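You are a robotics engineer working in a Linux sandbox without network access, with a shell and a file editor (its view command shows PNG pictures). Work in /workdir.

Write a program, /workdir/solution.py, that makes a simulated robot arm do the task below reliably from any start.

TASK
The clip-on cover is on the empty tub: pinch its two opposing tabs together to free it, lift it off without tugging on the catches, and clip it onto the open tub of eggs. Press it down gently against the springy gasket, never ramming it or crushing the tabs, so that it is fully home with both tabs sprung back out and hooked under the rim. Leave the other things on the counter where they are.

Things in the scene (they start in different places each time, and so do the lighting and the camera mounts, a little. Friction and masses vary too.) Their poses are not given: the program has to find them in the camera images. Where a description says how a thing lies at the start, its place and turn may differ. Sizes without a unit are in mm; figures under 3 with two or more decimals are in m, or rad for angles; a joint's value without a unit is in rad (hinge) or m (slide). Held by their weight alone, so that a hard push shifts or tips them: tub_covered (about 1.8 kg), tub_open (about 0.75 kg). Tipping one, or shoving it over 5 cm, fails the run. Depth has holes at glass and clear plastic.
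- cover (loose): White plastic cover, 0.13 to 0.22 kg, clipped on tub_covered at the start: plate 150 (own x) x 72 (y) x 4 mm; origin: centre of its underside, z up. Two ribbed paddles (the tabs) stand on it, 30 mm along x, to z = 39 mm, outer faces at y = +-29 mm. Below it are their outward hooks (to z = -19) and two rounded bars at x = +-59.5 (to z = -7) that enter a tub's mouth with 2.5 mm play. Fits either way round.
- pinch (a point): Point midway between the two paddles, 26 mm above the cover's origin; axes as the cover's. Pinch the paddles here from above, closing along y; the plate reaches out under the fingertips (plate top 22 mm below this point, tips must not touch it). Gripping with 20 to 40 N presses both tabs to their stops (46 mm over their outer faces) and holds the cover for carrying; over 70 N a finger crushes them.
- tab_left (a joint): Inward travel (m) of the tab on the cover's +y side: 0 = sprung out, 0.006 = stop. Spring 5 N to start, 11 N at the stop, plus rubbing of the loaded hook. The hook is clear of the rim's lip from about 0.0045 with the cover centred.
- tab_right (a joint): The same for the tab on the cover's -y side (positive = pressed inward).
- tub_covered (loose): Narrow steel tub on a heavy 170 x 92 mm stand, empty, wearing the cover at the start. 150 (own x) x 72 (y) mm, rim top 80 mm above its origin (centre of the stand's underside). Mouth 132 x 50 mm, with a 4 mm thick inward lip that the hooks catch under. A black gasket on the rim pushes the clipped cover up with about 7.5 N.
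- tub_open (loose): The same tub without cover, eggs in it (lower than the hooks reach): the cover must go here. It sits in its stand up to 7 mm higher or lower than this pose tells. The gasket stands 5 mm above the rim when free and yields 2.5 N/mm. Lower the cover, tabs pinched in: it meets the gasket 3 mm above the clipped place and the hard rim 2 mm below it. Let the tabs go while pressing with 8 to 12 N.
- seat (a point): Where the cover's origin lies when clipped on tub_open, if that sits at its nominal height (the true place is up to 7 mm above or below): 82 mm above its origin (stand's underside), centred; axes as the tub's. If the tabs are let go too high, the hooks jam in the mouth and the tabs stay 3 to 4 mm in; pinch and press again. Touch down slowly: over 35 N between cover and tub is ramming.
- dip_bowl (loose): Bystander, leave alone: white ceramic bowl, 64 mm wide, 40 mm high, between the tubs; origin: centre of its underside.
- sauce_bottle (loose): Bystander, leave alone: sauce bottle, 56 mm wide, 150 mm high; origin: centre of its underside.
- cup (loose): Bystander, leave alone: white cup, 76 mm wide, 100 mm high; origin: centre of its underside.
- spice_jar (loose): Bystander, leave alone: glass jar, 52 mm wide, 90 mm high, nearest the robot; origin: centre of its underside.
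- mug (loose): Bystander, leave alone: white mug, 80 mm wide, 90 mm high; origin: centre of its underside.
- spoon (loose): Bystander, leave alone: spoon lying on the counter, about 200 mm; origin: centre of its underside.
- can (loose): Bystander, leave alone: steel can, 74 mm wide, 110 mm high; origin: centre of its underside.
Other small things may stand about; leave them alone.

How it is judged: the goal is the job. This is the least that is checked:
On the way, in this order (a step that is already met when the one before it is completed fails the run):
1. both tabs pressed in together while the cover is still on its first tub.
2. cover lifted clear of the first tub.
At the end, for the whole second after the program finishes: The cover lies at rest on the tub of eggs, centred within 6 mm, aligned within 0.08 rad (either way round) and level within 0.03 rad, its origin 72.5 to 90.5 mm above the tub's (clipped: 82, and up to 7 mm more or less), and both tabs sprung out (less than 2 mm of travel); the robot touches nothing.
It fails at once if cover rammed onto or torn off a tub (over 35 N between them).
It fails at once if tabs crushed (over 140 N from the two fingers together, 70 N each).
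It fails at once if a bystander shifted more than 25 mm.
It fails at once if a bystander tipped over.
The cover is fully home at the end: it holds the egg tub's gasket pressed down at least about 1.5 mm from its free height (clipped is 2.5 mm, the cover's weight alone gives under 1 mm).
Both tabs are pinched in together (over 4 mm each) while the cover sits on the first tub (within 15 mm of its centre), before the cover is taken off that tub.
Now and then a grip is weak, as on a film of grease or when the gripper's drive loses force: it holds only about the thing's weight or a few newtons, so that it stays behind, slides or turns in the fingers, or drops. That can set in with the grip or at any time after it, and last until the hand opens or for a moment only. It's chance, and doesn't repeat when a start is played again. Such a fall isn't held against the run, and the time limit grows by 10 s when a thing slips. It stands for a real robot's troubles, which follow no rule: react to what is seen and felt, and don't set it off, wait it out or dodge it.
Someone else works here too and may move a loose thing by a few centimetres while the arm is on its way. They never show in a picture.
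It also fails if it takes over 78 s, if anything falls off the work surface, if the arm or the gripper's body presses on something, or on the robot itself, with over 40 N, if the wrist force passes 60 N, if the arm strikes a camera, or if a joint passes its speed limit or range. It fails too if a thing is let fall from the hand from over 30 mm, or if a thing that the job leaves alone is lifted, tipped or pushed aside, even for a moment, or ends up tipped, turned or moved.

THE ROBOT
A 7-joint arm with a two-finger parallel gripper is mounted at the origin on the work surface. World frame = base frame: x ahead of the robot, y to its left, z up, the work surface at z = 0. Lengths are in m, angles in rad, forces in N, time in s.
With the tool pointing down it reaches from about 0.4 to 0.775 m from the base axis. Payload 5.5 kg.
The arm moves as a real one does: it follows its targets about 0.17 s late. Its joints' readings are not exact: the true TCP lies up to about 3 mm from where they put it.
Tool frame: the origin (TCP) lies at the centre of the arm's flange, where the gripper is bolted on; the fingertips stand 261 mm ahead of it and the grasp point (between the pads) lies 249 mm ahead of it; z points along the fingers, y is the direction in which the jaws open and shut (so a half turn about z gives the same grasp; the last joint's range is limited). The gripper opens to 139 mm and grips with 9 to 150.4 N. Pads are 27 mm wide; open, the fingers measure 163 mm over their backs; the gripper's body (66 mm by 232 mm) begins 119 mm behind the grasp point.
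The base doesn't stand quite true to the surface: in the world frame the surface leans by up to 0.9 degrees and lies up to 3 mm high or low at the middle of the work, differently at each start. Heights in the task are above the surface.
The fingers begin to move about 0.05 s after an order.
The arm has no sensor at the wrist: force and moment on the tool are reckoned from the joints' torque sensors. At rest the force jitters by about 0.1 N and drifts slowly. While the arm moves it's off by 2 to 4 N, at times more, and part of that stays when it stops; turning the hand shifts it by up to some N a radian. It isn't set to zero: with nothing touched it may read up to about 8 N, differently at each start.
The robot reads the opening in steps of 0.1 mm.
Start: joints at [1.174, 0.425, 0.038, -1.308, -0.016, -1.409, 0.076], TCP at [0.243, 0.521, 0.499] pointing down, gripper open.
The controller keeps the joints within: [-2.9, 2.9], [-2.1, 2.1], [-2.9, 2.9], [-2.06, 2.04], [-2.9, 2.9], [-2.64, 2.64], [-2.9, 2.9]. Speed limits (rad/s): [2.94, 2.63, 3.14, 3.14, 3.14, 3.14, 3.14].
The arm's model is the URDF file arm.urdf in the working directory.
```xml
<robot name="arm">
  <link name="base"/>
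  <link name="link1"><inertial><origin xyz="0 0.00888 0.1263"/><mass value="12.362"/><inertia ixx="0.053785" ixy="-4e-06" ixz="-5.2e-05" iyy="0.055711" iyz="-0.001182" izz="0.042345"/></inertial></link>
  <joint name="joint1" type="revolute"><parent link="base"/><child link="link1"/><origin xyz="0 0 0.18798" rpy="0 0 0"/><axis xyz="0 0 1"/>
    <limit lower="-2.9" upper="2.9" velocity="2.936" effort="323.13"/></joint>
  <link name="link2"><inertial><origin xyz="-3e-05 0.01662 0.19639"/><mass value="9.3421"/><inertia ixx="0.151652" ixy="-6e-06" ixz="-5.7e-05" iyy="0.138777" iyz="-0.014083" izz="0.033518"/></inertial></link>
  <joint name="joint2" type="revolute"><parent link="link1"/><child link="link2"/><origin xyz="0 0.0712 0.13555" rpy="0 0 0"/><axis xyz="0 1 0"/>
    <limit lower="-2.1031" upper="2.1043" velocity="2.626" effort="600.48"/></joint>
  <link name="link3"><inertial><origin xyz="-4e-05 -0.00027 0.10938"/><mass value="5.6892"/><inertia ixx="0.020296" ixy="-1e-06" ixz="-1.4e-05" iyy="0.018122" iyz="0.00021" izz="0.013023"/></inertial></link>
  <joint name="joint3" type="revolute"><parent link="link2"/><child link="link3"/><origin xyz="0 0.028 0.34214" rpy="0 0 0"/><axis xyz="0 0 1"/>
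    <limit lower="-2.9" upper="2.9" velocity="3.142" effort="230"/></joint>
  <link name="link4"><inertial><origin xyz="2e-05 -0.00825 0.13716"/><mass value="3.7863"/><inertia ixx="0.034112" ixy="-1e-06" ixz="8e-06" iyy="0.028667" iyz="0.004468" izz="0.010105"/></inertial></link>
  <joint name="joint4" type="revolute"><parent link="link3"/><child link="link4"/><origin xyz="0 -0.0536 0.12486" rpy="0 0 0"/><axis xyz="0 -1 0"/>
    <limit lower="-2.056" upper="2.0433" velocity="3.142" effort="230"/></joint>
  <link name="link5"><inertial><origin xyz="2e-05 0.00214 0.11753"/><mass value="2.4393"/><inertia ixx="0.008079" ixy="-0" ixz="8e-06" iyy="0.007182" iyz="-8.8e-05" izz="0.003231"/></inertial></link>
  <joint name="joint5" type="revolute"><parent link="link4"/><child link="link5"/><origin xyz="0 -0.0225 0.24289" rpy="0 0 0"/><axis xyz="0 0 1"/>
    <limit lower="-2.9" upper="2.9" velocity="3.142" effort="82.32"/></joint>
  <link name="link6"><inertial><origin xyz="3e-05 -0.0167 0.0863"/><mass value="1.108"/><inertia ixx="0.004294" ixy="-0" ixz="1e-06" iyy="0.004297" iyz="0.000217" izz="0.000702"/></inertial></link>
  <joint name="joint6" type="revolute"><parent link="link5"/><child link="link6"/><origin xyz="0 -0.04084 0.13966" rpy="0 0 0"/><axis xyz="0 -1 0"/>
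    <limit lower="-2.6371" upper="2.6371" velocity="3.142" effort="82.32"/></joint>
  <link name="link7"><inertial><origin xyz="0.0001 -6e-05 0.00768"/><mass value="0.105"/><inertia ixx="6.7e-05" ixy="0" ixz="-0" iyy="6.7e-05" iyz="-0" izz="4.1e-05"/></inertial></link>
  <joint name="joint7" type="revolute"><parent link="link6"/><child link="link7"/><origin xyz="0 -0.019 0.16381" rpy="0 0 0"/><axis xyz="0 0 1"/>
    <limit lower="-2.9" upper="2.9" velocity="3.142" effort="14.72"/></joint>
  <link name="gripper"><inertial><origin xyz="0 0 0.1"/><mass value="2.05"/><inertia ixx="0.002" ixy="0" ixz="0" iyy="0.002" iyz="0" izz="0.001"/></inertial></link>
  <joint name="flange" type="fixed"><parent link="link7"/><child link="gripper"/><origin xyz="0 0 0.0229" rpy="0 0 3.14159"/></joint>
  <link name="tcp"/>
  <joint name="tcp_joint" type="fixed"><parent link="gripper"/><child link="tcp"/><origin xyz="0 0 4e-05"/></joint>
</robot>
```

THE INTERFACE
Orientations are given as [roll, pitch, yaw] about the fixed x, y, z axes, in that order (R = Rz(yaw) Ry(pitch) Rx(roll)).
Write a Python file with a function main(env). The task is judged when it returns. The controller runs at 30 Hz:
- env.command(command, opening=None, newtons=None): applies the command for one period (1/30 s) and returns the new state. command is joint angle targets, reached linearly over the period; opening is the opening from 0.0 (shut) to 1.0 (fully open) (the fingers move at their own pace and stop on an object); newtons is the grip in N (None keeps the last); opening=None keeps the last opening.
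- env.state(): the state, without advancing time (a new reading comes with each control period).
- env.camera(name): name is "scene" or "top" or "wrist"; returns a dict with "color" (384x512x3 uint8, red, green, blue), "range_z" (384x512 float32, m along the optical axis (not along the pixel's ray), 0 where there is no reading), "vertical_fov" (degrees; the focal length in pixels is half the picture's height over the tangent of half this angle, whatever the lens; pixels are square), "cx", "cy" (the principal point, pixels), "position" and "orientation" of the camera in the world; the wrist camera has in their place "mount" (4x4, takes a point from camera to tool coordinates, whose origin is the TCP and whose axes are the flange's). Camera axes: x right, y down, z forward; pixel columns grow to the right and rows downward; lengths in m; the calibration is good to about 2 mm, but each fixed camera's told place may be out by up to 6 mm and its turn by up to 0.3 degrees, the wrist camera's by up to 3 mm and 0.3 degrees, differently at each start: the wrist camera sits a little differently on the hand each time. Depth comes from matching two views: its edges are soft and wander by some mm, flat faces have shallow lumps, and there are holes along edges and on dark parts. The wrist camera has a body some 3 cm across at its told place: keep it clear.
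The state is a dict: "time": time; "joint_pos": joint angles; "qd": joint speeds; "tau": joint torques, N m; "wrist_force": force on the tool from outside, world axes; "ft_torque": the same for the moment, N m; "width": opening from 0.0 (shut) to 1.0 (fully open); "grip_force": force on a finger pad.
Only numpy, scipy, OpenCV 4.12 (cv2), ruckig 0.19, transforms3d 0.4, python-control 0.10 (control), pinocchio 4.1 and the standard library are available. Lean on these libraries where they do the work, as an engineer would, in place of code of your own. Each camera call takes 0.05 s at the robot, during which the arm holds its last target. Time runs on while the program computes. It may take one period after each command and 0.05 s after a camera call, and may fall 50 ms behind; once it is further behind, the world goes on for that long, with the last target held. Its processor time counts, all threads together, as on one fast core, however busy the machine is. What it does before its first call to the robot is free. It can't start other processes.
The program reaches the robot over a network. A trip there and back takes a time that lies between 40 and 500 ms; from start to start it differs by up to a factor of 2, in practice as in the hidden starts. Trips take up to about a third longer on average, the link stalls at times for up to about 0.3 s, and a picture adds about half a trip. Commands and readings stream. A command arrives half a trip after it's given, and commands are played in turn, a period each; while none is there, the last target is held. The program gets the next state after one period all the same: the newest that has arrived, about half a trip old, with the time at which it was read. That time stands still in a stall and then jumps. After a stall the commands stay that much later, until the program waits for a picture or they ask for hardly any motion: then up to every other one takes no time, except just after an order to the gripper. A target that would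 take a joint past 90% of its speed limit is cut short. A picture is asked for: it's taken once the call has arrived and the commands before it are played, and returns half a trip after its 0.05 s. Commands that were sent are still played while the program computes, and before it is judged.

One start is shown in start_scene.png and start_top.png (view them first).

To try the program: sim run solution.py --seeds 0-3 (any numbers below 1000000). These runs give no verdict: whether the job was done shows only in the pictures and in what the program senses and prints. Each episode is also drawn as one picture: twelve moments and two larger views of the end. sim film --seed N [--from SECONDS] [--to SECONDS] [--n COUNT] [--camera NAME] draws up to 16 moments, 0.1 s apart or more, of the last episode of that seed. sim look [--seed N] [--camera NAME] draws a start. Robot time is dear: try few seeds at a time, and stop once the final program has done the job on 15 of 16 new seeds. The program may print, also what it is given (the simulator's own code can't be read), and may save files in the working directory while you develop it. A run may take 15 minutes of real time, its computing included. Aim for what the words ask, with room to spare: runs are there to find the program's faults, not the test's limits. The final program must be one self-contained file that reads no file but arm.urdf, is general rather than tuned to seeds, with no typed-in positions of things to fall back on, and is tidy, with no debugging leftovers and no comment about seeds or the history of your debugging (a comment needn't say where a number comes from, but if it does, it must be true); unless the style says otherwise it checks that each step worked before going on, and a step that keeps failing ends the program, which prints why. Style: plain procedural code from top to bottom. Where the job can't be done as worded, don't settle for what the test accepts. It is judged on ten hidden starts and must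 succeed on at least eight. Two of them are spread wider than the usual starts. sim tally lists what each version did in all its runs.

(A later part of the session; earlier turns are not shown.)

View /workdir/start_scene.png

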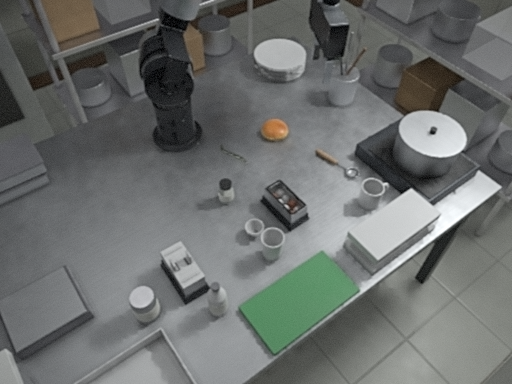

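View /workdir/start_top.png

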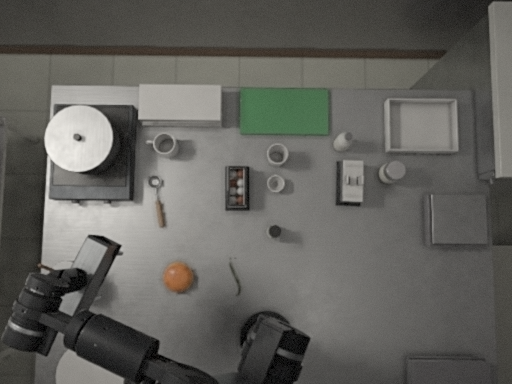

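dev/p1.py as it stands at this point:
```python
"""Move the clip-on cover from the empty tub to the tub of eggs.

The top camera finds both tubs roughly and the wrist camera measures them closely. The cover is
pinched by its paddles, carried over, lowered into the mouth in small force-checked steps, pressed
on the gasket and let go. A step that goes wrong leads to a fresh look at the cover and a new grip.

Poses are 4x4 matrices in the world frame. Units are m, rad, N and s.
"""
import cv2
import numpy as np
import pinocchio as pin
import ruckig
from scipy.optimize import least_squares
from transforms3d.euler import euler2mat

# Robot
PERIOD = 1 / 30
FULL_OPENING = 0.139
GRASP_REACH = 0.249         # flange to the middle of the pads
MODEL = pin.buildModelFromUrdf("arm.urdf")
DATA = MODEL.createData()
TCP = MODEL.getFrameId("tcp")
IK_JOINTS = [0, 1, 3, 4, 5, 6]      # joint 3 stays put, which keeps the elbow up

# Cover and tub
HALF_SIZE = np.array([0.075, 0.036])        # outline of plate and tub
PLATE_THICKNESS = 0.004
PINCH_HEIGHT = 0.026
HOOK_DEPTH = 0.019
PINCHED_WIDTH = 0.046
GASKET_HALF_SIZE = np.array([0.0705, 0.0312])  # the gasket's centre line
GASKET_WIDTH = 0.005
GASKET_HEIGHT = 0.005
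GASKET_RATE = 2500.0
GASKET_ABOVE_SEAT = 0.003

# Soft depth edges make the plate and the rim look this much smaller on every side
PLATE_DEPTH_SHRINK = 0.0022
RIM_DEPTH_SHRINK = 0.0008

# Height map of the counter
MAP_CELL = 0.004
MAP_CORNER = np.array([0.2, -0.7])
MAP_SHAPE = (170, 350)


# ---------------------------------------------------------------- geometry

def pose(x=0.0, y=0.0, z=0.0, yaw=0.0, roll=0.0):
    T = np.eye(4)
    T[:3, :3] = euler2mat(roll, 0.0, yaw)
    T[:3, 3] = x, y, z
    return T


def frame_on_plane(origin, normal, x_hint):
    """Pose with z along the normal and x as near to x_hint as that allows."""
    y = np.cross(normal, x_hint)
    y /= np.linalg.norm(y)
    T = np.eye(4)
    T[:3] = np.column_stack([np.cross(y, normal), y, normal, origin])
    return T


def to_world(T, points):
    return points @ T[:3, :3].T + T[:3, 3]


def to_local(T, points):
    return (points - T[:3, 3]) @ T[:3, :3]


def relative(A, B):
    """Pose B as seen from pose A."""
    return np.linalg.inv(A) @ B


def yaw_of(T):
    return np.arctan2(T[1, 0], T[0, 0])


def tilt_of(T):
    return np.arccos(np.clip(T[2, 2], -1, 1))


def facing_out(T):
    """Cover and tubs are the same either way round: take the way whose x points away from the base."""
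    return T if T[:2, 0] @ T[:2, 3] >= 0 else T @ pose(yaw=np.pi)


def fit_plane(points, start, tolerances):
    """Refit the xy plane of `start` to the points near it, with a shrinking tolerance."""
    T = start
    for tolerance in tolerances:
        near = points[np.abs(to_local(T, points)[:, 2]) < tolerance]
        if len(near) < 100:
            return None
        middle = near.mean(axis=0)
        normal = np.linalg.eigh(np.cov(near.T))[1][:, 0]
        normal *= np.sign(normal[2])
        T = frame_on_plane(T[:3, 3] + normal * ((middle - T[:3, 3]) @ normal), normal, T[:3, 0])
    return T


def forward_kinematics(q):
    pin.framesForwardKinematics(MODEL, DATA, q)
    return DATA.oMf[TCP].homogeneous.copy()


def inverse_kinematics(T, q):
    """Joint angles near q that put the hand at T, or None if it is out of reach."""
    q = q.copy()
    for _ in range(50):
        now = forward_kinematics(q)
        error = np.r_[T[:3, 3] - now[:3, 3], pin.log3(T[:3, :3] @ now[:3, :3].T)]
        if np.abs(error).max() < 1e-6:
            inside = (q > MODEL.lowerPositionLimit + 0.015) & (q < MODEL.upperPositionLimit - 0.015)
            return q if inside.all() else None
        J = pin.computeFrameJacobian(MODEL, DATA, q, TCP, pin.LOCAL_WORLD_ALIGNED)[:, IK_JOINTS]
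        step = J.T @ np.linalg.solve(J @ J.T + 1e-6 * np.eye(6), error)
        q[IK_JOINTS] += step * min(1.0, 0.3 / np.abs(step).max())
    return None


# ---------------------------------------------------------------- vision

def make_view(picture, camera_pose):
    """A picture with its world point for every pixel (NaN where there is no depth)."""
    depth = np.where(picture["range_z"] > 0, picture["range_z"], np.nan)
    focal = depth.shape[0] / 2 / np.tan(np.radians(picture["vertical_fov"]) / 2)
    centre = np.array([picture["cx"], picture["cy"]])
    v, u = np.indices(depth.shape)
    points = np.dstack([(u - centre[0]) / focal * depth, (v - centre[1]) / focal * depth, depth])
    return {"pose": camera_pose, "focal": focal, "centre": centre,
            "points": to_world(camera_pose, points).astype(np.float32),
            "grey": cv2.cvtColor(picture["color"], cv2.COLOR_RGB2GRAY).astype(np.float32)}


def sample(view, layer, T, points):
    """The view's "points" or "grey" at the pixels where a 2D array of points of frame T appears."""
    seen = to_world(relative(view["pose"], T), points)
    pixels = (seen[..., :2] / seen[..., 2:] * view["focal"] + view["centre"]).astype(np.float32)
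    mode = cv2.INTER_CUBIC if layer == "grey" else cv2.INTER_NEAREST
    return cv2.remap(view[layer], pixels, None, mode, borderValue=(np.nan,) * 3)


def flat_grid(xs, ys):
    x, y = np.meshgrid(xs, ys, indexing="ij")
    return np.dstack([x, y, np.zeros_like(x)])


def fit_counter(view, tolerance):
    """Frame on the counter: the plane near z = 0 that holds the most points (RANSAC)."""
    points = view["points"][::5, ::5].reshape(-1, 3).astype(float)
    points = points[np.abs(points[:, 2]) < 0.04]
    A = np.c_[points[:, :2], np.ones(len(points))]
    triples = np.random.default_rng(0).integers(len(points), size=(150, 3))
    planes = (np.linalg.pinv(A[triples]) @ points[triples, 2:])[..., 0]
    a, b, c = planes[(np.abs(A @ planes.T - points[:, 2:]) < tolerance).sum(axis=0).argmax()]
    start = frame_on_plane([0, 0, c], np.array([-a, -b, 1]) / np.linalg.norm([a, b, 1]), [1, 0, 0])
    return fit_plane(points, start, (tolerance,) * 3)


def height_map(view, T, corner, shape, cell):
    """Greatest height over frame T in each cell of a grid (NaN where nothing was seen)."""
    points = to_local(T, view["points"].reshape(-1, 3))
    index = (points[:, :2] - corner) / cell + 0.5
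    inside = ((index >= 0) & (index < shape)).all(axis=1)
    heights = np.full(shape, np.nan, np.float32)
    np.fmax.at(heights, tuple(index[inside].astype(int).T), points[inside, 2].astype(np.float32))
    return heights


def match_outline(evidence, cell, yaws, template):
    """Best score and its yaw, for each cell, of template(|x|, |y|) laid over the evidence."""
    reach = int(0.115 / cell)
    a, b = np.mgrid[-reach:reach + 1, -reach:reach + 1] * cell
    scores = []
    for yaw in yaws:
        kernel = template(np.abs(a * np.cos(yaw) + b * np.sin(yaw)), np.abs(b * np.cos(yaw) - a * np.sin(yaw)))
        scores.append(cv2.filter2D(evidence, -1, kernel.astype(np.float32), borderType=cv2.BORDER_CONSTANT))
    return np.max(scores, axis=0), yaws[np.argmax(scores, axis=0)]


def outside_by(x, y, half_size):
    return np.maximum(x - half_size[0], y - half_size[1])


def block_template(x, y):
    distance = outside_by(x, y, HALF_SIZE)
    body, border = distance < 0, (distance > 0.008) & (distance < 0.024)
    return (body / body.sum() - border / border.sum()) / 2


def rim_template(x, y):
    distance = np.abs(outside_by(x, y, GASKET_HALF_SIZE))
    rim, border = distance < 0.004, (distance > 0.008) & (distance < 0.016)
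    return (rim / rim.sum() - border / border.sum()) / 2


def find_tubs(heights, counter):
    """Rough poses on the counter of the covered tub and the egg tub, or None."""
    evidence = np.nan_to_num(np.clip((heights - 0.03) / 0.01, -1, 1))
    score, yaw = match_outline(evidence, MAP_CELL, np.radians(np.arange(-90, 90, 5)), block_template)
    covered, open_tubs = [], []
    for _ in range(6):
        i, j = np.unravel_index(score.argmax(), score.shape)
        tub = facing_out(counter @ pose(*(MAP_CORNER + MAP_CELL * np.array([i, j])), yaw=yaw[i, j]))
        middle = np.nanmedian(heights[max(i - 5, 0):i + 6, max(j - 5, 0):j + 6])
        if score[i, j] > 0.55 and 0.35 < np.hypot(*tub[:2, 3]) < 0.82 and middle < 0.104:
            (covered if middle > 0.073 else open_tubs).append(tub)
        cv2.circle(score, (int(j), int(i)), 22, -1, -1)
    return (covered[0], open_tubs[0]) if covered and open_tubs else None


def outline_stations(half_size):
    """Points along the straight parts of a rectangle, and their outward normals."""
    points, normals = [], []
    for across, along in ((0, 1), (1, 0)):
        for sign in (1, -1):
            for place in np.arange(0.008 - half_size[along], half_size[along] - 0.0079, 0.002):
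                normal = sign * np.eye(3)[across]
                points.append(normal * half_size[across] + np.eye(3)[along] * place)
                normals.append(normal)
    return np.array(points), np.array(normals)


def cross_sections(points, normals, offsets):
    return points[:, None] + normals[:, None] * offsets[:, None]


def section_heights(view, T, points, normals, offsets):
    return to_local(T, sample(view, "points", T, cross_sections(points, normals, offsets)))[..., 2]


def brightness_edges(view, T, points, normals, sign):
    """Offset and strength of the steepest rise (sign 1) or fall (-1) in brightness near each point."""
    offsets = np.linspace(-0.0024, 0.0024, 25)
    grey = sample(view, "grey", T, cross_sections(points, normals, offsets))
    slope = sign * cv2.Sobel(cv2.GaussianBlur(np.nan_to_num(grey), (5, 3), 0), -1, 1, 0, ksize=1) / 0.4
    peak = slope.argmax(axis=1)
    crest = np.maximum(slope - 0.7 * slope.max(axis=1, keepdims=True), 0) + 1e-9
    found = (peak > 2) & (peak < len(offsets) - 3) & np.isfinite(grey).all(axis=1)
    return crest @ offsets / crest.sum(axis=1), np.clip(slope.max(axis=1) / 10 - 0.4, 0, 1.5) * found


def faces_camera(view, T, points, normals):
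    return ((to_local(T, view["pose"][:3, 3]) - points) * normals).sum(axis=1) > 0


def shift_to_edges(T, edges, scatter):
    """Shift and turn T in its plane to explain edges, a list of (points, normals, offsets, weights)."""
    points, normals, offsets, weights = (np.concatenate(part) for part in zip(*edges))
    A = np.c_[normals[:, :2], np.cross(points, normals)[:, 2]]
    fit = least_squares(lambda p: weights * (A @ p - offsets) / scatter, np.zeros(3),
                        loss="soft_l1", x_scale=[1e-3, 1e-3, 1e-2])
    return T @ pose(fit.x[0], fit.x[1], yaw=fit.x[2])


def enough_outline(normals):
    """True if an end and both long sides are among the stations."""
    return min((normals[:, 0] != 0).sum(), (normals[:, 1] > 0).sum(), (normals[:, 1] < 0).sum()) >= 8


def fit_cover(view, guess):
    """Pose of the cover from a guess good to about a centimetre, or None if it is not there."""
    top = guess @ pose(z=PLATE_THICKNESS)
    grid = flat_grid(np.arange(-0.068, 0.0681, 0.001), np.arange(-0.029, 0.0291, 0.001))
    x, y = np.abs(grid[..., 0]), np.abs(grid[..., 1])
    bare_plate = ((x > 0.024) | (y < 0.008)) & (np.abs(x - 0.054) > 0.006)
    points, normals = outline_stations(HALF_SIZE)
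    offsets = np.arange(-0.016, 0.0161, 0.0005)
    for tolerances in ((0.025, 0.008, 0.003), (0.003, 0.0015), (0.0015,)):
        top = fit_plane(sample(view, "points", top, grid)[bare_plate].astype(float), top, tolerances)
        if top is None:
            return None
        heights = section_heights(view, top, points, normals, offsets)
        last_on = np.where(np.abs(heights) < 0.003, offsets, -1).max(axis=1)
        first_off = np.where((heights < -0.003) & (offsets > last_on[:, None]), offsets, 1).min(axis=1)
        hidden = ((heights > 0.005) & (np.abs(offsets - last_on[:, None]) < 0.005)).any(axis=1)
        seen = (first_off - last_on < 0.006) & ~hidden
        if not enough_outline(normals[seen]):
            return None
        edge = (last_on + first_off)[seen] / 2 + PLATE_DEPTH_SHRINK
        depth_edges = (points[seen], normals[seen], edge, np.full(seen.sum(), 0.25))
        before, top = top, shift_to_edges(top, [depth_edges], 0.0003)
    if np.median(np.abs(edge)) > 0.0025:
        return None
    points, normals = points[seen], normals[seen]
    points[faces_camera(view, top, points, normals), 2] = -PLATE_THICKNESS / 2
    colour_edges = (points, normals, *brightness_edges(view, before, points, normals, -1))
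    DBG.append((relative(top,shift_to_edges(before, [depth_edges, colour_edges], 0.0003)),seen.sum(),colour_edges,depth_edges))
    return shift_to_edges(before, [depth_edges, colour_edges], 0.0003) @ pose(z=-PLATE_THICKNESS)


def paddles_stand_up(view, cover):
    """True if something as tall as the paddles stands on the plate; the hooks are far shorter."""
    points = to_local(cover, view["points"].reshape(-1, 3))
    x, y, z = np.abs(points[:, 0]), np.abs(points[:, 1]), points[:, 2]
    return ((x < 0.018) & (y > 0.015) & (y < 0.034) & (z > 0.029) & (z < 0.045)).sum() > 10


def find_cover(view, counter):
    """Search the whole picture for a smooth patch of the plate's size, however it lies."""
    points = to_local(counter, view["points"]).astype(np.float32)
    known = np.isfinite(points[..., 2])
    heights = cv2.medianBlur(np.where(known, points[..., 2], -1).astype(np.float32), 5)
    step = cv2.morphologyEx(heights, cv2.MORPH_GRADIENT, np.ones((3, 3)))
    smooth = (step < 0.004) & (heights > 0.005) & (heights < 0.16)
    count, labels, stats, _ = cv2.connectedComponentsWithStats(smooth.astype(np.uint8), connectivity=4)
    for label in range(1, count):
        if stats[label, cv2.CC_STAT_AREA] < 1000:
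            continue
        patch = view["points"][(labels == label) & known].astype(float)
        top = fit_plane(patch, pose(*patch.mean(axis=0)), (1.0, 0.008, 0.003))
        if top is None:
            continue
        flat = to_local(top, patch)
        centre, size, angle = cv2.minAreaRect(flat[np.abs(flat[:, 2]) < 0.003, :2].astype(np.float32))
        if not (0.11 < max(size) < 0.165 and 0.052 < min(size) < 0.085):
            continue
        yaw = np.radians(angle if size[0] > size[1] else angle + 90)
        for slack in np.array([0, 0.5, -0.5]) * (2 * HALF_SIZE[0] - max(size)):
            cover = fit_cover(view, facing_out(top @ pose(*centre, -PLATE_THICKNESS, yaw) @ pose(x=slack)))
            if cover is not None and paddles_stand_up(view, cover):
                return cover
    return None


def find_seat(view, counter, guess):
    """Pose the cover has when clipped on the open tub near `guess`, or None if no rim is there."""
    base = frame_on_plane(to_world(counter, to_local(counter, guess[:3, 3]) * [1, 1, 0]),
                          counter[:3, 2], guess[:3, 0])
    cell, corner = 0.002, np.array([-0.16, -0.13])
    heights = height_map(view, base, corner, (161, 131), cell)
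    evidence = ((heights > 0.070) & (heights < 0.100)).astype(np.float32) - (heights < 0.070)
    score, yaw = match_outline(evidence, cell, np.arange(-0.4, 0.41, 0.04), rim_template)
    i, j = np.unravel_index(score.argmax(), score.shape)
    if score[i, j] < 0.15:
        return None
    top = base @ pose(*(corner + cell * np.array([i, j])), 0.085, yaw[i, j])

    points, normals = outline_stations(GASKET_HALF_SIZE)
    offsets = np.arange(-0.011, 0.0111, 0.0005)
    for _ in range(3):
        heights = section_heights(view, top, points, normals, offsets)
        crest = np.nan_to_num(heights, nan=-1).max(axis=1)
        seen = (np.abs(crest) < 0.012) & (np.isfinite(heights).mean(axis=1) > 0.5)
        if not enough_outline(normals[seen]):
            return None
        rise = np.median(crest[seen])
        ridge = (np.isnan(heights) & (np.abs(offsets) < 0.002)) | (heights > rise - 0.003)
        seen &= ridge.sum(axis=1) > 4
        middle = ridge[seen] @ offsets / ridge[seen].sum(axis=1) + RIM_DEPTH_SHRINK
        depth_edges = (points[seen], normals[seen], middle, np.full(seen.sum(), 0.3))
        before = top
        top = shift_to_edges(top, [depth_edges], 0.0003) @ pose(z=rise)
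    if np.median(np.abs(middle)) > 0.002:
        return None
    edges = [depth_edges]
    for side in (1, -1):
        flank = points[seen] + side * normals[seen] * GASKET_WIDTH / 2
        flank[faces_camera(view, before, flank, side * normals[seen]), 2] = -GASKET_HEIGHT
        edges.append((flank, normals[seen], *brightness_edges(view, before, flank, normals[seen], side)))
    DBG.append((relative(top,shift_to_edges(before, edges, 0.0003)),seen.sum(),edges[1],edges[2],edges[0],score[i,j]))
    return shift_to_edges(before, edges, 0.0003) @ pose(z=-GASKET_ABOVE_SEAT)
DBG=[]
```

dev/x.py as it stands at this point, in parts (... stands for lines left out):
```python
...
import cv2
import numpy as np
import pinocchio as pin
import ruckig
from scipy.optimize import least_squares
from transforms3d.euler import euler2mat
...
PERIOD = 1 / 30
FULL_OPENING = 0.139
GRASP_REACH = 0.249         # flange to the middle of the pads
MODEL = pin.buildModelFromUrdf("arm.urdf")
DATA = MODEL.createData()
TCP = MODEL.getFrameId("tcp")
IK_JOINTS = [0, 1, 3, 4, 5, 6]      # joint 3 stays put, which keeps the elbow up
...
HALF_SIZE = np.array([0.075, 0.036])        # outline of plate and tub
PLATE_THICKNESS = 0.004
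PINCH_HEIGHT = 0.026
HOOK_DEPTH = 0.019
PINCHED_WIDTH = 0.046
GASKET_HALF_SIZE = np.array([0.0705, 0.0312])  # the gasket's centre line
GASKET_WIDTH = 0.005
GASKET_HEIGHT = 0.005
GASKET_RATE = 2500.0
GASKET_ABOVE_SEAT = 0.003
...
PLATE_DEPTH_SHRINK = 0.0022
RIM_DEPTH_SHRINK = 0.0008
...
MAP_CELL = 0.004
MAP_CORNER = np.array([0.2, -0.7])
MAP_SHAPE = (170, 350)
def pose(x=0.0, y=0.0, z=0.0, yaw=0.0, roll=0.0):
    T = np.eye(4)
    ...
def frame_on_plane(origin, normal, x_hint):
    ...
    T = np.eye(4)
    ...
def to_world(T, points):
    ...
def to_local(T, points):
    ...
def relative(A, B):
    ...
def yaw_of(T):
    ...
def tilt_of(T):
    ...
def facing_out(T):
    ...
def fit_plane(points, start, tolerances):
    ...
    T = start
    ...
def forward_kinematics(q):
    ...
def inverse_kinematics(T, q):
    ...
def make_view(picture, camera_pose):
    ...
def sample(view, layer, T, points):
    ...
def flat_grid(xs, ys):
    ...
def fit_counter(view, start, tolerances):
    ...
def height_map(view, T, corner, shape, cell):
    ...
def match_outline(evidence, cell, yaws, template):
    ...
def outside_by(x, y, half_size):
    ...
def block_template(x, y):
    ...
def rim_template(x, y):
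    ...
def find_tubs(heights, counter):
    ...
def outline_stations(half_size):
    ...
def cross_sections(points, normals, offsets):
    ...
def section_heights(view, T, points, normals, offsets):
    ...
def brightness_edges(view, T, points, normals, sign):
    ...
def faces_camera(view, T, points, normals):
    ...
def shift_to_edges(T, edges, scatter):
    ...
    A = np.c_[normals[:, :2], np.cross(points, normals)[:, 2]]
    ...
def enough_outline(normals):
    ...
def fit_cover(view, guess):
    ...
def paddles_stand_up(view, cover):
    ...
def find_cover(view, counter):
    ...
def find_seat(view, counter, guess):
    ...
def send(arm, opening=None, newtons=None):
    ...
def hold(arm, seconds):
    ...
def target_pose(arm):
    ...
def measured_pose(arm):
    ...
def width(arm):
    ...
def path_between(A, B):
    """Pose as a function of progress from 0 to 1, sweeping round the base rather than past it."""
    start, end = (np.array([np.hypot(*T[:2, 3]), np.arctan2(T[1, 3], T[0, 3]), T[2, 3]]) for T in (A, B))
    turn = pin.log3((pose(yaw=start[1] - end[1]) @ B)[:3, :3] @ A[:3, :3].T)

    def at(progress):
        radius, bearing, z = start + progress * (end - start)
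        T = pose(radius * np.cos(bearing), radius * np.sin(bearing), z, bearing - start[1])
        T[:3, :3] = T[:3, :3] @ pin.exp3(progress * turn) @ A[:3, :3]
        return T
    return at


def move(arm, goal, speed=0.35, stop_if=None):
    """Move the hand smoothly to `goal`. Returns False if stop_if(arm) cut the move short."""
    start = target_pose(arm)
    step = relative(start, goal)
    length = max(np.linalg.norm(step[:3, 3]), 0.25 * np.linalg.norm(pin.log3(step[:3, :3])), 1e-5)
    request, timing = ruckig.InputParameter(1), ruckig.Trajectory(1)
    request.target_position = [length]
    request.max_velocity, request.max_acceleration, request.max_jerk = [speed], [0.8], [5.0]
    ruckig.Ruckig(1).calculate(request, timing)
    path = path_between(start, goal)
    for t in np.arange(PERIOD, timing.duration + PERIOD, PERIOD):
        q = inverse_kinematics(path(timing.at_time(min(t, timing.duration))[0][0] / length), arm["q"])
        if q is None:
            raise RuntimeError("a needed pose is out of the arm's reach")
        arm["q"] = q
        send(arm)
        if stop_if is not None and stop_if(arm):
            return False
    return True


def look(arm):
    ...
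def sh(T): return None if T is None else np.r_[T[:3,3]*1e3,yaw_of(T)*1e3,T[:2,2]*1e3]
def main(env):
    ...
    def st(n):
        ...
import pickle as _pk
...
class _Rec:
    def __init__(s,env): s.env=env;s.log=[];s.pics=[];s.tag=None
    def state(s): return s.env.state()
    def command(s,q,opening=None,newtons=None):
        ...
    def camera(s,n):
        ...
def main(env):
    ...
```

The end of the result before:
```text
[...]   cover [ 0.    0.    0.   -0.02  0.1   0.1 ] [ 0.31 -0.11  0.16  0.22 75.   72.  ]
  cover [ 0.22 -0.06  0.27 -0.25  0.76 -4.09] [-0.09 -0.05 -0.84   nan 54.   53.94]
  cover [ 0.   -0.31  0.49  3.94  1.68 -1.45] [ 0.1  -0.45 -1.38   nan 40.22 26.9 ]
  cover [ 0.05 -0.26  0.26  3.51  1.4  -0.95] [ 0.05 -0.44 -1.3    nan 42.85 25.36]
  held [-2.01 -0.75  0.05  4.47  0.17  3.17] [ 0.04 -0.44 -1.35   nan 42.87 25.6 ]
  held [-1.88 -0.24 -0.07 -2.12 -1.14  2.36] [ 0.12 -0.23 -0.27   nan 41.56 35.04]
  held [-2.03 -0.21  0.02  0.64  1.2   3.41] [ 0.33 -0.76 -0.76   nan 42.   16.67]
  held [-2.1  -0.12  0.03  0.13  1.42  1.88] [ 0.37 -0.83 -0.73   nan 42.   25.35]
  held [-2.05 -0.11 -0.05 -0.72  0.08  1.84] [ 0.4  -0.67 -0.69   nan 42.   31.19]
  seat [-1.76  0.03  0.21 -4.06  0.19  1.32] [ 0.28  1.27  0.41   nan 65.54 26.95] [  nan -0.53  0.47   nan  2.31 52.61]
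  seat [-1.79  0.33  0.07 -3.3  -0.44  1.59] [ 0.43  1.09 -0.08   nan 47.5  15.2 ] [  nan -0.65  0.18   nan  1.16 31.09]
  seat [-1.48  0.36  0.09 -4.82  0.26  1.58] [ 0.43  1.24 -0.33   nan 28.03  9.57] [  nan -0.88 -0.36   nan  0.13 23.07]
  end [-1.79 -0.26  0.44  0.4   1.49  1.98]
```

```bash
cd /workdir/dev; python3 - <<'E'
import re
s=open('p1.py').read()
s=re.sub(r"    DBG.append.*\n","",s).replace("DBG=[]\n","")
s=s.replace("""# Soft depth edges make the plate and the rim look this much smaller on every side
PLATE_DEPTH_SHRINK = 0.0022
RIM_DEPTH_SHRINK = 0.0008
""","""# Soft depth edges make the plate and the rim look this many pixels smaller on every side
PLATE_DEPTH_SHRINK = 1.6
RIM_DEPTH_SHRINK = 0.6

# Handling
GRIP_FORCE = 30.0
CARRY_MARGIN = 0.025        # between the hooks and the tallest thing under the way
SURVEY_HEIGHT = 0.48        # of the flange, for a view of the whole cover
BLOCKED_FORCE = 6.0
PRESS_FORCE = 8.8           # the press stops here and settles about 1.5 N higher
MAX_GRIPS = 4
""")
s=s.replace("+ PLATE_DEPTH_SHRINK","+ PLATE_DEPTH_SHRINK * pixel_size(view, top)")
s=s.replace("ridge[seen].sum(axis=1) + RIM_DEPTH_SHRINK","ridge[seen].sum(axis=1) + RIM_DEPTH_SHRINK * pixel_size(view, top)")
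s=s.replace("def flat_grid",'''def pixel_size(view, T):
    return relative(view["pose"], T)[2, 3] / view["focal"]


def flat_grid''')
s=s.replace("GASKET_RATE = 2500.0\n","").replace("GASKET_ABOVE_SEAT = 0.003\n","GASKET_ABOVE_SEAT = 0.003\nSEAT_HEIGHT = 0.082\n")
s=s.replace("PINCHED_WIDTH = 0.046\n","PINCHED_WIDTH = 0.046\nSPRUNG_WIDTH = 0.058\n")
s=s.replace("MAP_SHAPE = (170, 350)\n",'''MAP_SHAPE = (170, 350)


class StepFailed(Exception):
    """A step did not work, but the hand may open and try again."""
''')
s=s.replace("def facing_out(T)",'''def bearing_of(T):
    return np.arctan2(T[1, 3], T[0, 3])


def wrap(angle):
    return (angle + np.pi) % (2 * np.pi) - np.pi


def facing_out(T)''')
s=s.replace('''def fit_plane(''','''def levelled(T, counter, height=None):
    """T made parallel to the counter and, if a height above the counter is given, moved there."""
    place = to_local(counter, T[:3, 3])
    if height is not None:
        place[2] = height
    return frame_on_plane(to_world(counter, place), counter[:3, 2], T[:3, 0])


def fit_plane(''')
s=s.replace('''    base = frame_on_plane(to_world(counter, to_local(counter, guess[:3, 3]) * [1, 1, 0]),
                          counter[:3, 2], guess[:3, 0])
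''','''    base = levelled(guess, counter, 0.0)
''')
s=s.replace("def find_seat(view, counter, guess)","def find_seat(view, guess)").replace("def find_cover(view, counter)","def find_cover(view)")
s=s.replace("base = levelled(guess, counter, 0.0)",'base = levelled(guess, view["counter"], 0.0)').replace('to_local(counter, view["points"])','to_local(view["counter"], view["points"])')
s=s.replace("def find_tubs(heights, counter):\n    \"\"\"Rough poses on the counter of the covered tub and the egg tub, or None.","def find_tubs(heights, counter):\n    \"\"\"Rough poses of the clipped cover and of its seat on the egg tub, or None.")
s=s.replace("np.array([i, j])), yaw=yaw[i, j]))","np.array([i, j])), SEAT_HEIGHT, yaw[i, j]))")
s+='''

def rim_shows(view, cover):
    """True if the tub sticks out from under the cover."""
    points = to_local(cover, view["points"].reshape(-1, 3))
    distance = outside_by(np.abs(points[:, 0]), np.abs(points[:, 1]), HALF_SIZE)
    return ((distance > 0.003) & (distance < 0.009) & (np.abs(points[:, 2]) < 0.008)).sum() > 25


def free_opening(view, hand):
    """Widest of a few openings at which the hand can come down to `hand` touching nothing, or None."""
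    x, y, z = to_local(hand, view["points"].reshape(-1, 3)).T
    x, y = np.abs(x), np.abs(y)
    below_fingers = (to_local(view["hand"], view["points"].reshape(-1, 3))[:, 2] > GRASP_REACH + 0.02)
    under_body = (x < 0.036) & (y < 0.119) & (z < GRASP_REACH - 0.116)
    for opening in (0.080, 0.072, 0.066):
        under_fingers = (x < 0.016) & (y > 0.040) & (y < opening / 2 + 0.015) & (z < GRASP_REACH + 0.014)
        if (below_fingers & (under_body | under_fingers)).sum() < 10:
            return opening
    return None
'''
open('s1.py','w').write(s)
E
cat > s2.py <<'E'


# ---------------------------------------------------------------- arm

GRIP = pose(z=PINCH_HEIGHT + GRASP_REACH, roll=np.pi)     # the hand as seen from the pinched cover


def send(arm, opening=None):
    """Play the current joint target for one period, with a new opening if one is given."""
    order = () if opening is None else (opening / FULL_OPENING, GRIP_FORCE)
    arm["state"] = arm["env"].command(arm["q"], *order)


def hold(arm, seconds):
    for _ in range(round(seconds / PERIOD)):
        send(arm)


def wait_for(arm, condition, timeout):
    """Hold still until condition() has been true for three readings. False if time runs out."""
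    deadline, streak = arm["state"]["time"] + timeout, 0
    while streak < 3 and arm["state"]["time"] < deadline:
        send(arm)
        streak = streak + 1 if condition() else 0
    return streak == 3


def target_pose(arm):
    return forward_kinematics(arm["q"])


def measured_pose(arm):
    return forward_kinematics(np.asarray(arm["state"]["joint_pos"]))


def width(arm):
    return arm["state"]["width"] * FULL_OPENING


def is_pinched(arm):
    return abs(width(arm) - PINCHED_WIDTH) < 0.0015


def is_empty(arm):
    return width(arm) < PINCHED_WIDTH - 0.006


def upward_force(arm):
    return arm["state"]["wrist_force"][2]


def resting_force(arm):
    """Upward force once the arm has caught up with its target."""
    wait_for(arm, lambda: np.linalg.norm((measured_pose(arm) - target_pose(arm))[:3, 3]) < 0.0004, 1.2)
    readings = []
    for _ in range(4):
        send(arm)
        readings.append(upward_force(arm))
    return np.mean(readings)


def step_to(arm, T):
    q = inverse_kinematics(T, arm["q"])
    if q is None:
        raise RuntimeError("a needed pose is out of the arm's reach")
    arm["q"] = q
    send(arm)


def path_between(A, B):
    """Pose as a function of progress from 0 to 1, sweeping round the base rather than past it."""
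    start, end = (np.array([np.hypot(*T[:2, 3]), bearing_of(T), T[2, 3], wrap(yaw_of(T) - bearing_of(T))])
                  for T in (A, B))
    lean_start, lean_end = ((pose(yaw=-yaw_of(T)) @ T)[:3, :3] for T in (A, B))
    lean_change = pin.log3(lean_end @ lean_start.T)

    def at(progress):
        radius, bearing, z, twist = start + progress * (end - start)
        T = pose(radius * np.cos(bearing), radius * np.sin(bearing), z, bearing + twist)
        T[:3, :3] = T[:3, :3] @ pin.exp3(progress * lean_change) @ lean_start
        return T
    return at


def move(arm, goal, speed=0.35, stop_if=None):
    """Move the hand smoothly to `goal`, braking early if stop_if(arm) comes true."""
    path = path_between(target_pose(arm), goal)
    step = relative(path(0.0), path(0.01))
    length = 100 * max(np.linalg.norm(step[:3, 3]), 0.22 * np.linalg.norm(pin.log3(step[:3, :3])), 1e-7)
    planner, request, output = ruckig.Ruckig(1, PERIOD), ruckig.InputParameter(1), ruckig.OutputParameter(1)
    request.target_position = [length]
    request.max_velocity, request.max_acceleration, request.max_jerk = [speed], [0.8], [5.0]
    result = ruckig.Result.Working
    while result == ruckig.Result.Working:
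        result = planner.update(request, output)
        output.pass_to_input(request)
        step_to(arm, path(min(output.new_position[0] / length, 1.0)))
        if stop_if is not None and stop_if(arm):
            request.control_interface = ruckig.ControlInterface.Velocity


def creep(arm, goal, lead, stop_if):
    """Feel the way to `goal`. False if stop_if(arm) came true or the arm stuck.

    The target never runs more than `lead` ahead of the last reading, which bounds the force
    of a hard contact (some 12 N per mm) however late the readings come.
    """
    start = target_pose(arm)
    path, travel = path_between(start, goal), (goal - start)[:3, 3]
    length = max(np.linalg.norm(travel), 1e-6)
    sent, last_progress = 0.0, arm["state"]["time"]
    while sent < length:
        reached = (measured_pose(arm) - start)[:3, 3] @ travel / length
        advance = np.clip(reached + lead - sent, 0.0, lead / 8)
        if advance > 1e-5:
            last_progress = arm["state"]["time"]
        sent = min(sent + advance, length)
        step_to(arm, path(sent / length))
        if stop_if(arm) or arm["state"]["time"] > last_progress + 2.0:
            return False
    return True


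def raised(T, distance):
    return pose(z=distance) @ T


def within_reach(arm, T):
    """A viewpoint, lifted if it is too near the base or drawn in if it is too far out."""
    T = T.copy()
    near = np.hypot(*T[:2, 3]) < 0.55
    for _ in range(20):
        with_margin = T.copy()
        with_margin[:2, 3] *= 0.97 if near else 1.01
        if inverse_kinematics(with_margin, arm["q"]) is not None:
            break
        T[:3, 3] = T[:3, 3] + [0, 0, 0.01] if near else T[:3, 3] * [0.985, 0.985, 1]
    return T


def look(arm):
    """Wrist view, taken once the arm has come to rest."""
    hold(arm, 0.4)
    picture = arm["env"].camera("wrist")
    send(arm)
    hand = measured_pose(arm)
    view = make_view(picture, hand @ pose(*arm["camera_shift"]) @ picture["mount"])
    view["hand"] = hand
    view["counter"] = fit_counter(view, 0.002)
    return view


# ---------------------------------------------------------------- steps of the job

def survey_counter(arm):
    """First picture of the scene: the counter, its height map and both tubs, from a fixed camera."""
    for name in ("top", "top", "scene"):
        picture = arm["env"].camera(name)
        camera = pose(*picture["position"])
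        camera[:3, :3] = euler2mat(*picture["orientation"])
        view = make_view(picture, camera)
        counter = fit_counter(view, 0.008)
        heights = height_map(view, counter, MAP_CORNER, MAP_SHAPE, MAP_CELL)
        tubs = find_tubs(heights, counter)
        if tubs is not None:
            return {"counter": counter, "heights": heights, "cover": tubs[0], "seat": tubs[1], "seat_seen": False}
    raise RuntimeError("the fixed cameras do not show both tubs")


def survey_pose(arm, place, back=0.015, height=SURVEY_HEIGHT):
    """Hand pointing down over `place`, set back so that the camera sees all of a cover there."""
    return within_reach(arm, pose(*place[:2, 3], height, yaw_of(place)) @ pose(x=-back, roll=np.pi))


def calibrate_camera(arm, scene):
    """See the cover at two turns of the last joint: their mismatch tells where the camera really sits."""
    for _ in range(3):
        above = survey_pose(arm, scene["cover"])
        turn = np.copysign(1.4, wrap(yaw_of(above) - bearing_of(above)))
        hands, covers = [], []
        for hand in (above @ pose(yaw=turn), above):
            move(arm, hand)
            view = look(arm)
            hands.append(view["hand"])
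            covers.append(find_cover(view))
        if covers[0] is None or covers[1] is None:
            search_for_cover(arm, scene)
            continue
        scene["cover"], scene["counter"] = covers[1], view["counter"]
        shift = np.linalg.solve((hands[0] - hands[1])[:2, :2], (covers[1] - covers[0])[:2, 3])
        if np.linalg.norm(shift) < 0.006 and abs(np.sin(yaw_of(relative(*covers)))) < 0.02:
            arm["camera_shift"] += shift
            scene["cover"][:2, 3] += hands[1][:2, :2] @ shift
            return
    raise RuntimeError("two views of the cover keep disagreeing")


def search_for_cover(arm, scene):
    """Find the cover with the empty hand, looking first where it was last known."""
    last = scene["cover"]
    outward = pose(*last[:3, 3], bearing_of(last))
    viewpoints = [(last, 0.04, SURVEY_HEIGHT), (outward, 0.14, 0.55), (outward, -0.04, 0.55),
                  (outward @ pose(y=0.15), 0.05, 0.55), (outward @ pose(y=-0.15), 0.05, 0.55)]
    for place, back, height in viewpoints:
        move(arm, survey_pose(arm, place, back, height))
        cover = find_cover(look(arm))
        if cover is not None:
            scene["cover"] = cover
            return
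    raise RuntimeError("the cover is nowhere to be seen with its paddles up")


def pinch_cover(arm, scene):
    """Line up just over the paddles, come down and press both tabs in. Returns the force with the hand free."""
    if tilt_of(scene["cover"]) > 0.6:
        raise RuntimeError("the cover lies too steeply to be pinched from above")
    if tilt_of(scene["cover"]) > 0.05 or scene["cover"][2, 3] < 0.06:
        over = raised(scene["cover"] @ GRIP, 0.16 - scene["cover"][2, 3])
        move(arm, within_reach(arm, over))
        view = look(arm)
        opening = free_opening(view, scene["cover"] @ GRIP)
        if opening is None:
            raise RuntimeError("other things stand too close to the cover's paddles")
    else:
        opening = 0.080
    send(arm, opening)
    move(arm, scene["cover"] @ pose(z=0.036) @ GRIP, 0.2)
    cover = fit_cover(look(arm), scene["cover"])
    if cover is None or np.linalg.norm((cover - scene["cover"])[:3, 3]) > 0.008:
        raise StepFailed("the cover is no longer where it was seen")
    if tilt_of(relative(scene["counter"], cover)) < 0.02:
        cover = levelled(cover, scene["counter"])
    scene["cover"] = cover
    move(arm, cover @ GRIP, 0.06)
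    free_force = resting_force(arm)
    send(arm, 0.0)
    if not wait_for(arm, lambda: is_pinched(arm) and arm["state"]["grip_force"] > 0.6 * GRIP_FORCE, 1.6):
        raise StepFailed(f"the tabs are not pressed in (fingers {width(arm) * 1000:.1f} mm apart)")
    return free_force


def carry_height(scene, start, end):
    """Height above the counter at which the cover's hooks clear all that stands between two poses."""
    way = np.zeros(MAP_SHAPE, np.uint8)
    path = path_between(start, end)
    for progress in np.linspace(0, 1, 20):
        i, j = (path(progress)[:2, 3] - MAP_CORNER) / MAP_CELL
        cv2.circle(way, (int(j), int(i)), int(0.11 / MAP_CELL), 1, -1)
    heights = cv2.medianBlur(np.nan_to_num(scene["heights"]), 3)
    return np.clip(heights[way > 0].max(), 0.105, 0.16) + CARRY_MARGIN + HOOK_DEPTH


def check_still_held(arm, scene):
    if is_empty(arm):
        scene["cover"] = scene["last_held"]
        raise StepFailed("the cover slipped out of the fingers")


def carry(arm, scene, goal, speed=0.35):
    """Move with the cover in hand, noting where it was last felt."""
    def dropped(arm):
        if not is_empty(arm):
            scene["last_held"] = measured_pose(arm) @ np.linalg.inv(GRIP)
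        return is_empty(arm)
    move(arm, goal, speed, dropped)
    check_still_held(arm, scene)


def lift_cover(arm, scene, free_force):
    """Ease the hooks past the lip, backing off if one catches, and raise the cover clear."""
    gripped = target_pose(arm)
    scene["last_held"] = scene["cover"]

    def caught(arm):
        return upward_force(arm) < free_force - BLOCKED_FORCE - 3 or not is_pinched(arm)
    if not creep(arm, raised(gripped, 0.005), 0.0015, caught):
        move(arm, gripped, 0.05)
        if is_pinched(arm):
            view = look(arm)
            cover = fit_cover(view, scene["cover"])
            if cover is not None:       # a pinched cover is centred, so what is left is camera error
                arm["camera_shift"][1] -= relative(view["hand"], cover)[1, 3]
        raise StepFailed("a hook caught or the grip gave way on lifting")
    carry(arm, scene, raised(gripped, 0.025), 0.05)
    height = carry_height(scene, scene["cover"], scene["seat"] @ pose(x=-0.1))
    droop = HALF_SIZE[0] * np.sin(tilt_of(scene["cover"]))
    rise = height + droop - to_local(scene["counter"], scene["cover"][:3, 3])[2]
    carry(arm, scene, raised(gripped, max(rise, 0.025)))
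    return height


def measure_held(view, held):
    """Pose of the cover in the hand, allowing for its having slid or swung since it was at `held`."""
    for swing in (0.0, 0.3, -0.3):
        about_pinch = pose(z=GRASP_REACH, yaw=np.pi / 2) @ pose(roll=swing) @ pose(z=-GRASP_REACH, yaw=-np.pi / 2)
        cover = fit_cover(view, view["hand"] @ about_pinch @ held)
        if cover is not None:
            return relative(view["hand"], cover)
    return None


def measure_seat(arm, scene, height):
    """Look past the held cover at the egg tub until two views agree. Returns the cover's pose in the hand."""
    held, back, agreed = np.linalg.inv(GRIP), 0.1, None
    for _ in range(6):
        viewpoint = levelled(scene["seat"] @ pose(x=-back), scene["counter"], height) @ GRIP
        carry(arm, scene, within_reach(arm, viewpoint))
        view = look(arm)
        check_still_held(arm, scene)
        seat, held_now = find_seat(view, scene["seat"]), measure_held(view, held)
        if seat is None:
            back, height, agreed = 0.15, height + 0.04, None
            continue
        scene["seat"], scene["seat_seen"] = seat, True
        if held_now is None:
            continue
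        hand = seat @ np.linalg.inv(held_now)
        if agreed is not None and np.linalg.norm((hand - agreed)[:3, 3]) < 0.002:
            scene["seat"][:2, 3] += (agreed - hand)[:2, 3] / 2
            return held_now
        held, back, agreed = held_now, 0.075, hand
    raise RuntimeError("the egg tub and the held cover cannot be measured")


def lower_into_mouth(arm, scene, hand_at):
    """Take the hooks and bars into the mouth. False if something lands on the rim instead."""
    free_force = resting_force(arm)
    check_still_held(arm, scene)
    scene["cover"] = scene["seat"]

    def blocked(arm):
        return upward_force(arm) > free_force + BLOCKED_FORCE or not is_pinched(arm)
    # The hooks pass the hard lip 17 mm above the seat and the bars 5 mm above it.
    for height, lead in ((0.020, 0.004), (0.015, 0.0015), (0.0075, 0.004), (0.0045, 0.0015)):
        if not creep(arm, hand_at(height), lead, blocked):
            break
    else:
        if resting_force(arm) < free_force + BLOCKED_FORCE and is_pinched(arm):
            return True
    if not is_pinched(arm):     # the hooks are within a few mm of the rim, so the cover may be let go here
        raise StepFailed("the grip gave way over the egg tub")
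    return False


def bring_cover_to_mouth(arm, scene, height):
    """Carry the cover to the egg tub and lower it in, measuring afresh if it does not enter."""
    tried, nudges = None, [0.0012, -0.0012]
    for _ in range(4):
        held = measure_seat(arm, scene, height)
        aim = scene["seat"]
        if tried is not None and np.linalg.norm((aim - tried)[:2, 3]) < 0.001 and nudges:
            aim = aim @ pose(y=nudges.pop(0))
        tried = scene["seat"]

        def hand_at(above):
            return aim @ pose(z=above) @ np.linalg.inv(held)
        over = hand_at(height - SEAT_HEIGHT)
        carry(arm, scene, over)
        carry(arm, scene, hand_at(0.026), 0.12)
        if lower_into_mouth(arm, scene, hand_at):
            return hand_at
        print("The cover met the rim; lifting it to look again.")
        carry(arm, scene, over, 0.12)
    raise RuntimeError("the cover will not enter the egg tub's mouth")


def press_and_release(arm, hand_at):
    """From just above the gasket, press the cover home and let the tabs spring out under the lip."""
    free_force = resting_force(arm)

    def pressing(arm):
        return upward_force(arm) > free_force + PRESS_FORCE or not is_pinched(arm)
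    if creep(arm, hand_at(0.001), 0.0015, pressing):
        creep(arm, hand_at(-0.0035), 0.0008, pressing)
    hold(arm, 0.4)
    force = resting_force(arm) - free_force
    print(f"Pressing with {force:.1f} N, {relative(measured_pose(arm), hand_at(0.0))[2, 3] * 1000:+.1f} mm from the seat.")
    if force < 7.5 or not is_pinched(arm):
        raise StepFailed("the grip did not carry the press")
    # Tabs that are free follow the fingers outward and still push on them just short of full width.
    nearly_open = SPRUNG_WIDTH - 0.0015
    for opening in np.linspace(PINCHED_WIDTH, nearly_open, 11):
        send(arm, opening)
    if not wait_for(arm, lambda: width(arm) > nearly_open - 0.0005 and arm["state"]["grip_force"] > 4.0, 1.3):
        raise StepFailed("the tabs did not spring back out")


def open_hand(arm):
    """Let go and draw the fingers up clear of the paddles."""
    send(arm, 0.072)
    if not wait_for(arm, lambda: width(arm) > 0.068, 2.0):
        raise RuntimeError("the gripper does not open")
    move(arm, target_pose(arm) @ pose(z=-0.04), 0.12)


def check_clipped(arm, scene):
    """Look that the cover lies centred, level and down on its seat."""
    move(arm, within_reach(arm, scene["seat"] @ pose(x=-0.04, z=0.07) @ GRIP))
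    view = look(arm)
    cover = fit_cover(view, scene["seat"])
    if cover is None:
        raise StepFailed("the cover is not on the egg tub")
    if rim_shows(view, cover):
        scene["seat_seen"] = False
        raise StepFailed("the cover lies off centre")
    offset = relative(scene["seat"], cover)
    print(f"Cover from its seat: {np.round(offset[:3, 3] * 1000, 1)} mm, tilt {tilt_of(offset):.3f} rad.")
    if offset[2, 3] > 0.0014 or tilt_of(offset) > 0.02:
        raise StepFailed("the cover is not fully home")


def lies_in_mouth(scene):
    offset = relative(scene["seat"], facing_out(scene["cover"]))
    return (scene["seat_seen"] and np.abs(offset[:2, 3]).max() < 0.003 and offset[2, 3] < 0.007
            and abs(np.sin(yaw_of(offset))) < 0.04 and tilt_of(offset) < 0.06)


def clip_cover_on_egg_tub(arm):
    scene = survey_counter(arm)
    calibrate_camera(arm, scene)
    for grip in range(MAX_GRIPS):
        try:
            free_force = pinch_cover(arm, scene)
            if lies_in_mouth(scene):
                place = levelled(scene["cover"], scene["seat"], 0.0)

                def hand_at(above):
                    return place @ pose(z=above) @ GRIP
                creep(arm, hand_at(0.0045), 0.0015, lambda arm: upward_force(arm) < free_force - 9)
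            else:
                height = lift_cover(arm, scene, free_force)
                hand_at = bring_cover_to_mouth(arm, scene, height)
            press_and_release(arm, hand_at)
            open_hand(arm)
            check_clipped(arm, scene)
            return
        except StepFailed as problem:
            print(f"Grip {grip + 1} failed at {arm['state']['time']:.1f} s: {problem}.")
            open_hand(arm)
            search_for_cover(arm, scene)
    raise RuntimeError(f"the cover is not clipped on after {MAX_GRIPS} grips")


def main(env):
    state = env.state()
    arm = {"env": env, "state": state, "q": np.array(state["joint_pos"]), "camera_shift": np.zeros(2)}
    try:
        clip_cover_on_egg_tub(arm)
        print("The cover is clipped on the egg tub.")
    except RuntimeError as problem:
        print(f"Stopped: {problem}.")
E
cat s1.py s2.py > ../solution.py; cat ../solution.py rec.py > x.py; cd ..; sim run dev/x.py --seeds 3-6
```

```text
seed 3: ran (32.27 s, 0.22 s of it while the program computed)
  peaks (forces smoothed over 0.04 s; joint_speed as a share of its limit): {'wrist_N': 9.14, 'joint_speed': 0.5}; upsets: ['tub_open was moved 25 mm at 1.9 s']
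  printed:
    Pressing with 9.8 N, -2.1 mm from the seat.
    Cover from its seat: [-0.6  0.2 -0.4] mm, tilt 0.001 rad.
    The cover is clipped on the egg tub.
    tag 50671
seed 4: ran (34.33 s, 0.12 s of it while the program computed)
  peaks (forces smoothed over 0.04 s; joint_speed as a share of its limit): {'wrist_N': 7.4, 'joint_speed': 0.5}
  printed:
    Pressing with 10.0 N, -1.2 mm from the seat.
    Cover from its seat: [-0.8 -0.2 -0.2] mm, tilt 0.002 rad.
    The cover is clipped on the egg tub.
    tag 82273
seed 5: ran (33.25 s, 0.18 s of it while the program computed)
  peaks (forces smoothed over 0.04 s; joint_speed as a share of its limit): {'wrist_N': 8.18, 'joint_speed': 0.5}
  printed:
    Pressing with 9.7 N, -1.7 mm from the seat.
    Cover from its seat: [-0.2 -0.2 -0.7] mm, tilt 0.000 rad.
    The cover is clipped on the egg tub.
    tag 54469
seed 6: ran (31.42 s, 0.22 s of it while the program computed)
  peaks (forces smoothed over 0.04 s; joint_speed as a share of its limit): {'wrist_N': 7.26, 'joint_speed': 0.5}
  printed:
    Pressing with 9.7 N, -1.6 mm from the seat.
    Cover from its seat: [-0.7 -0.  -0.6] mm, tilt 0.002 rad.
    The cover is clipped on the egg tub.
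    tag 64242
seed 3 drawn, picture: /workdir/pics/film_15_3.png
seed 4 drawn, picture: /workdir/pics/film_15_4.png
seed 5 drawn, picture: /workdir/pics/film_15_5.png
seed 6 drawn, picture: /workdir/pics/film_15_6.png
4 run
```

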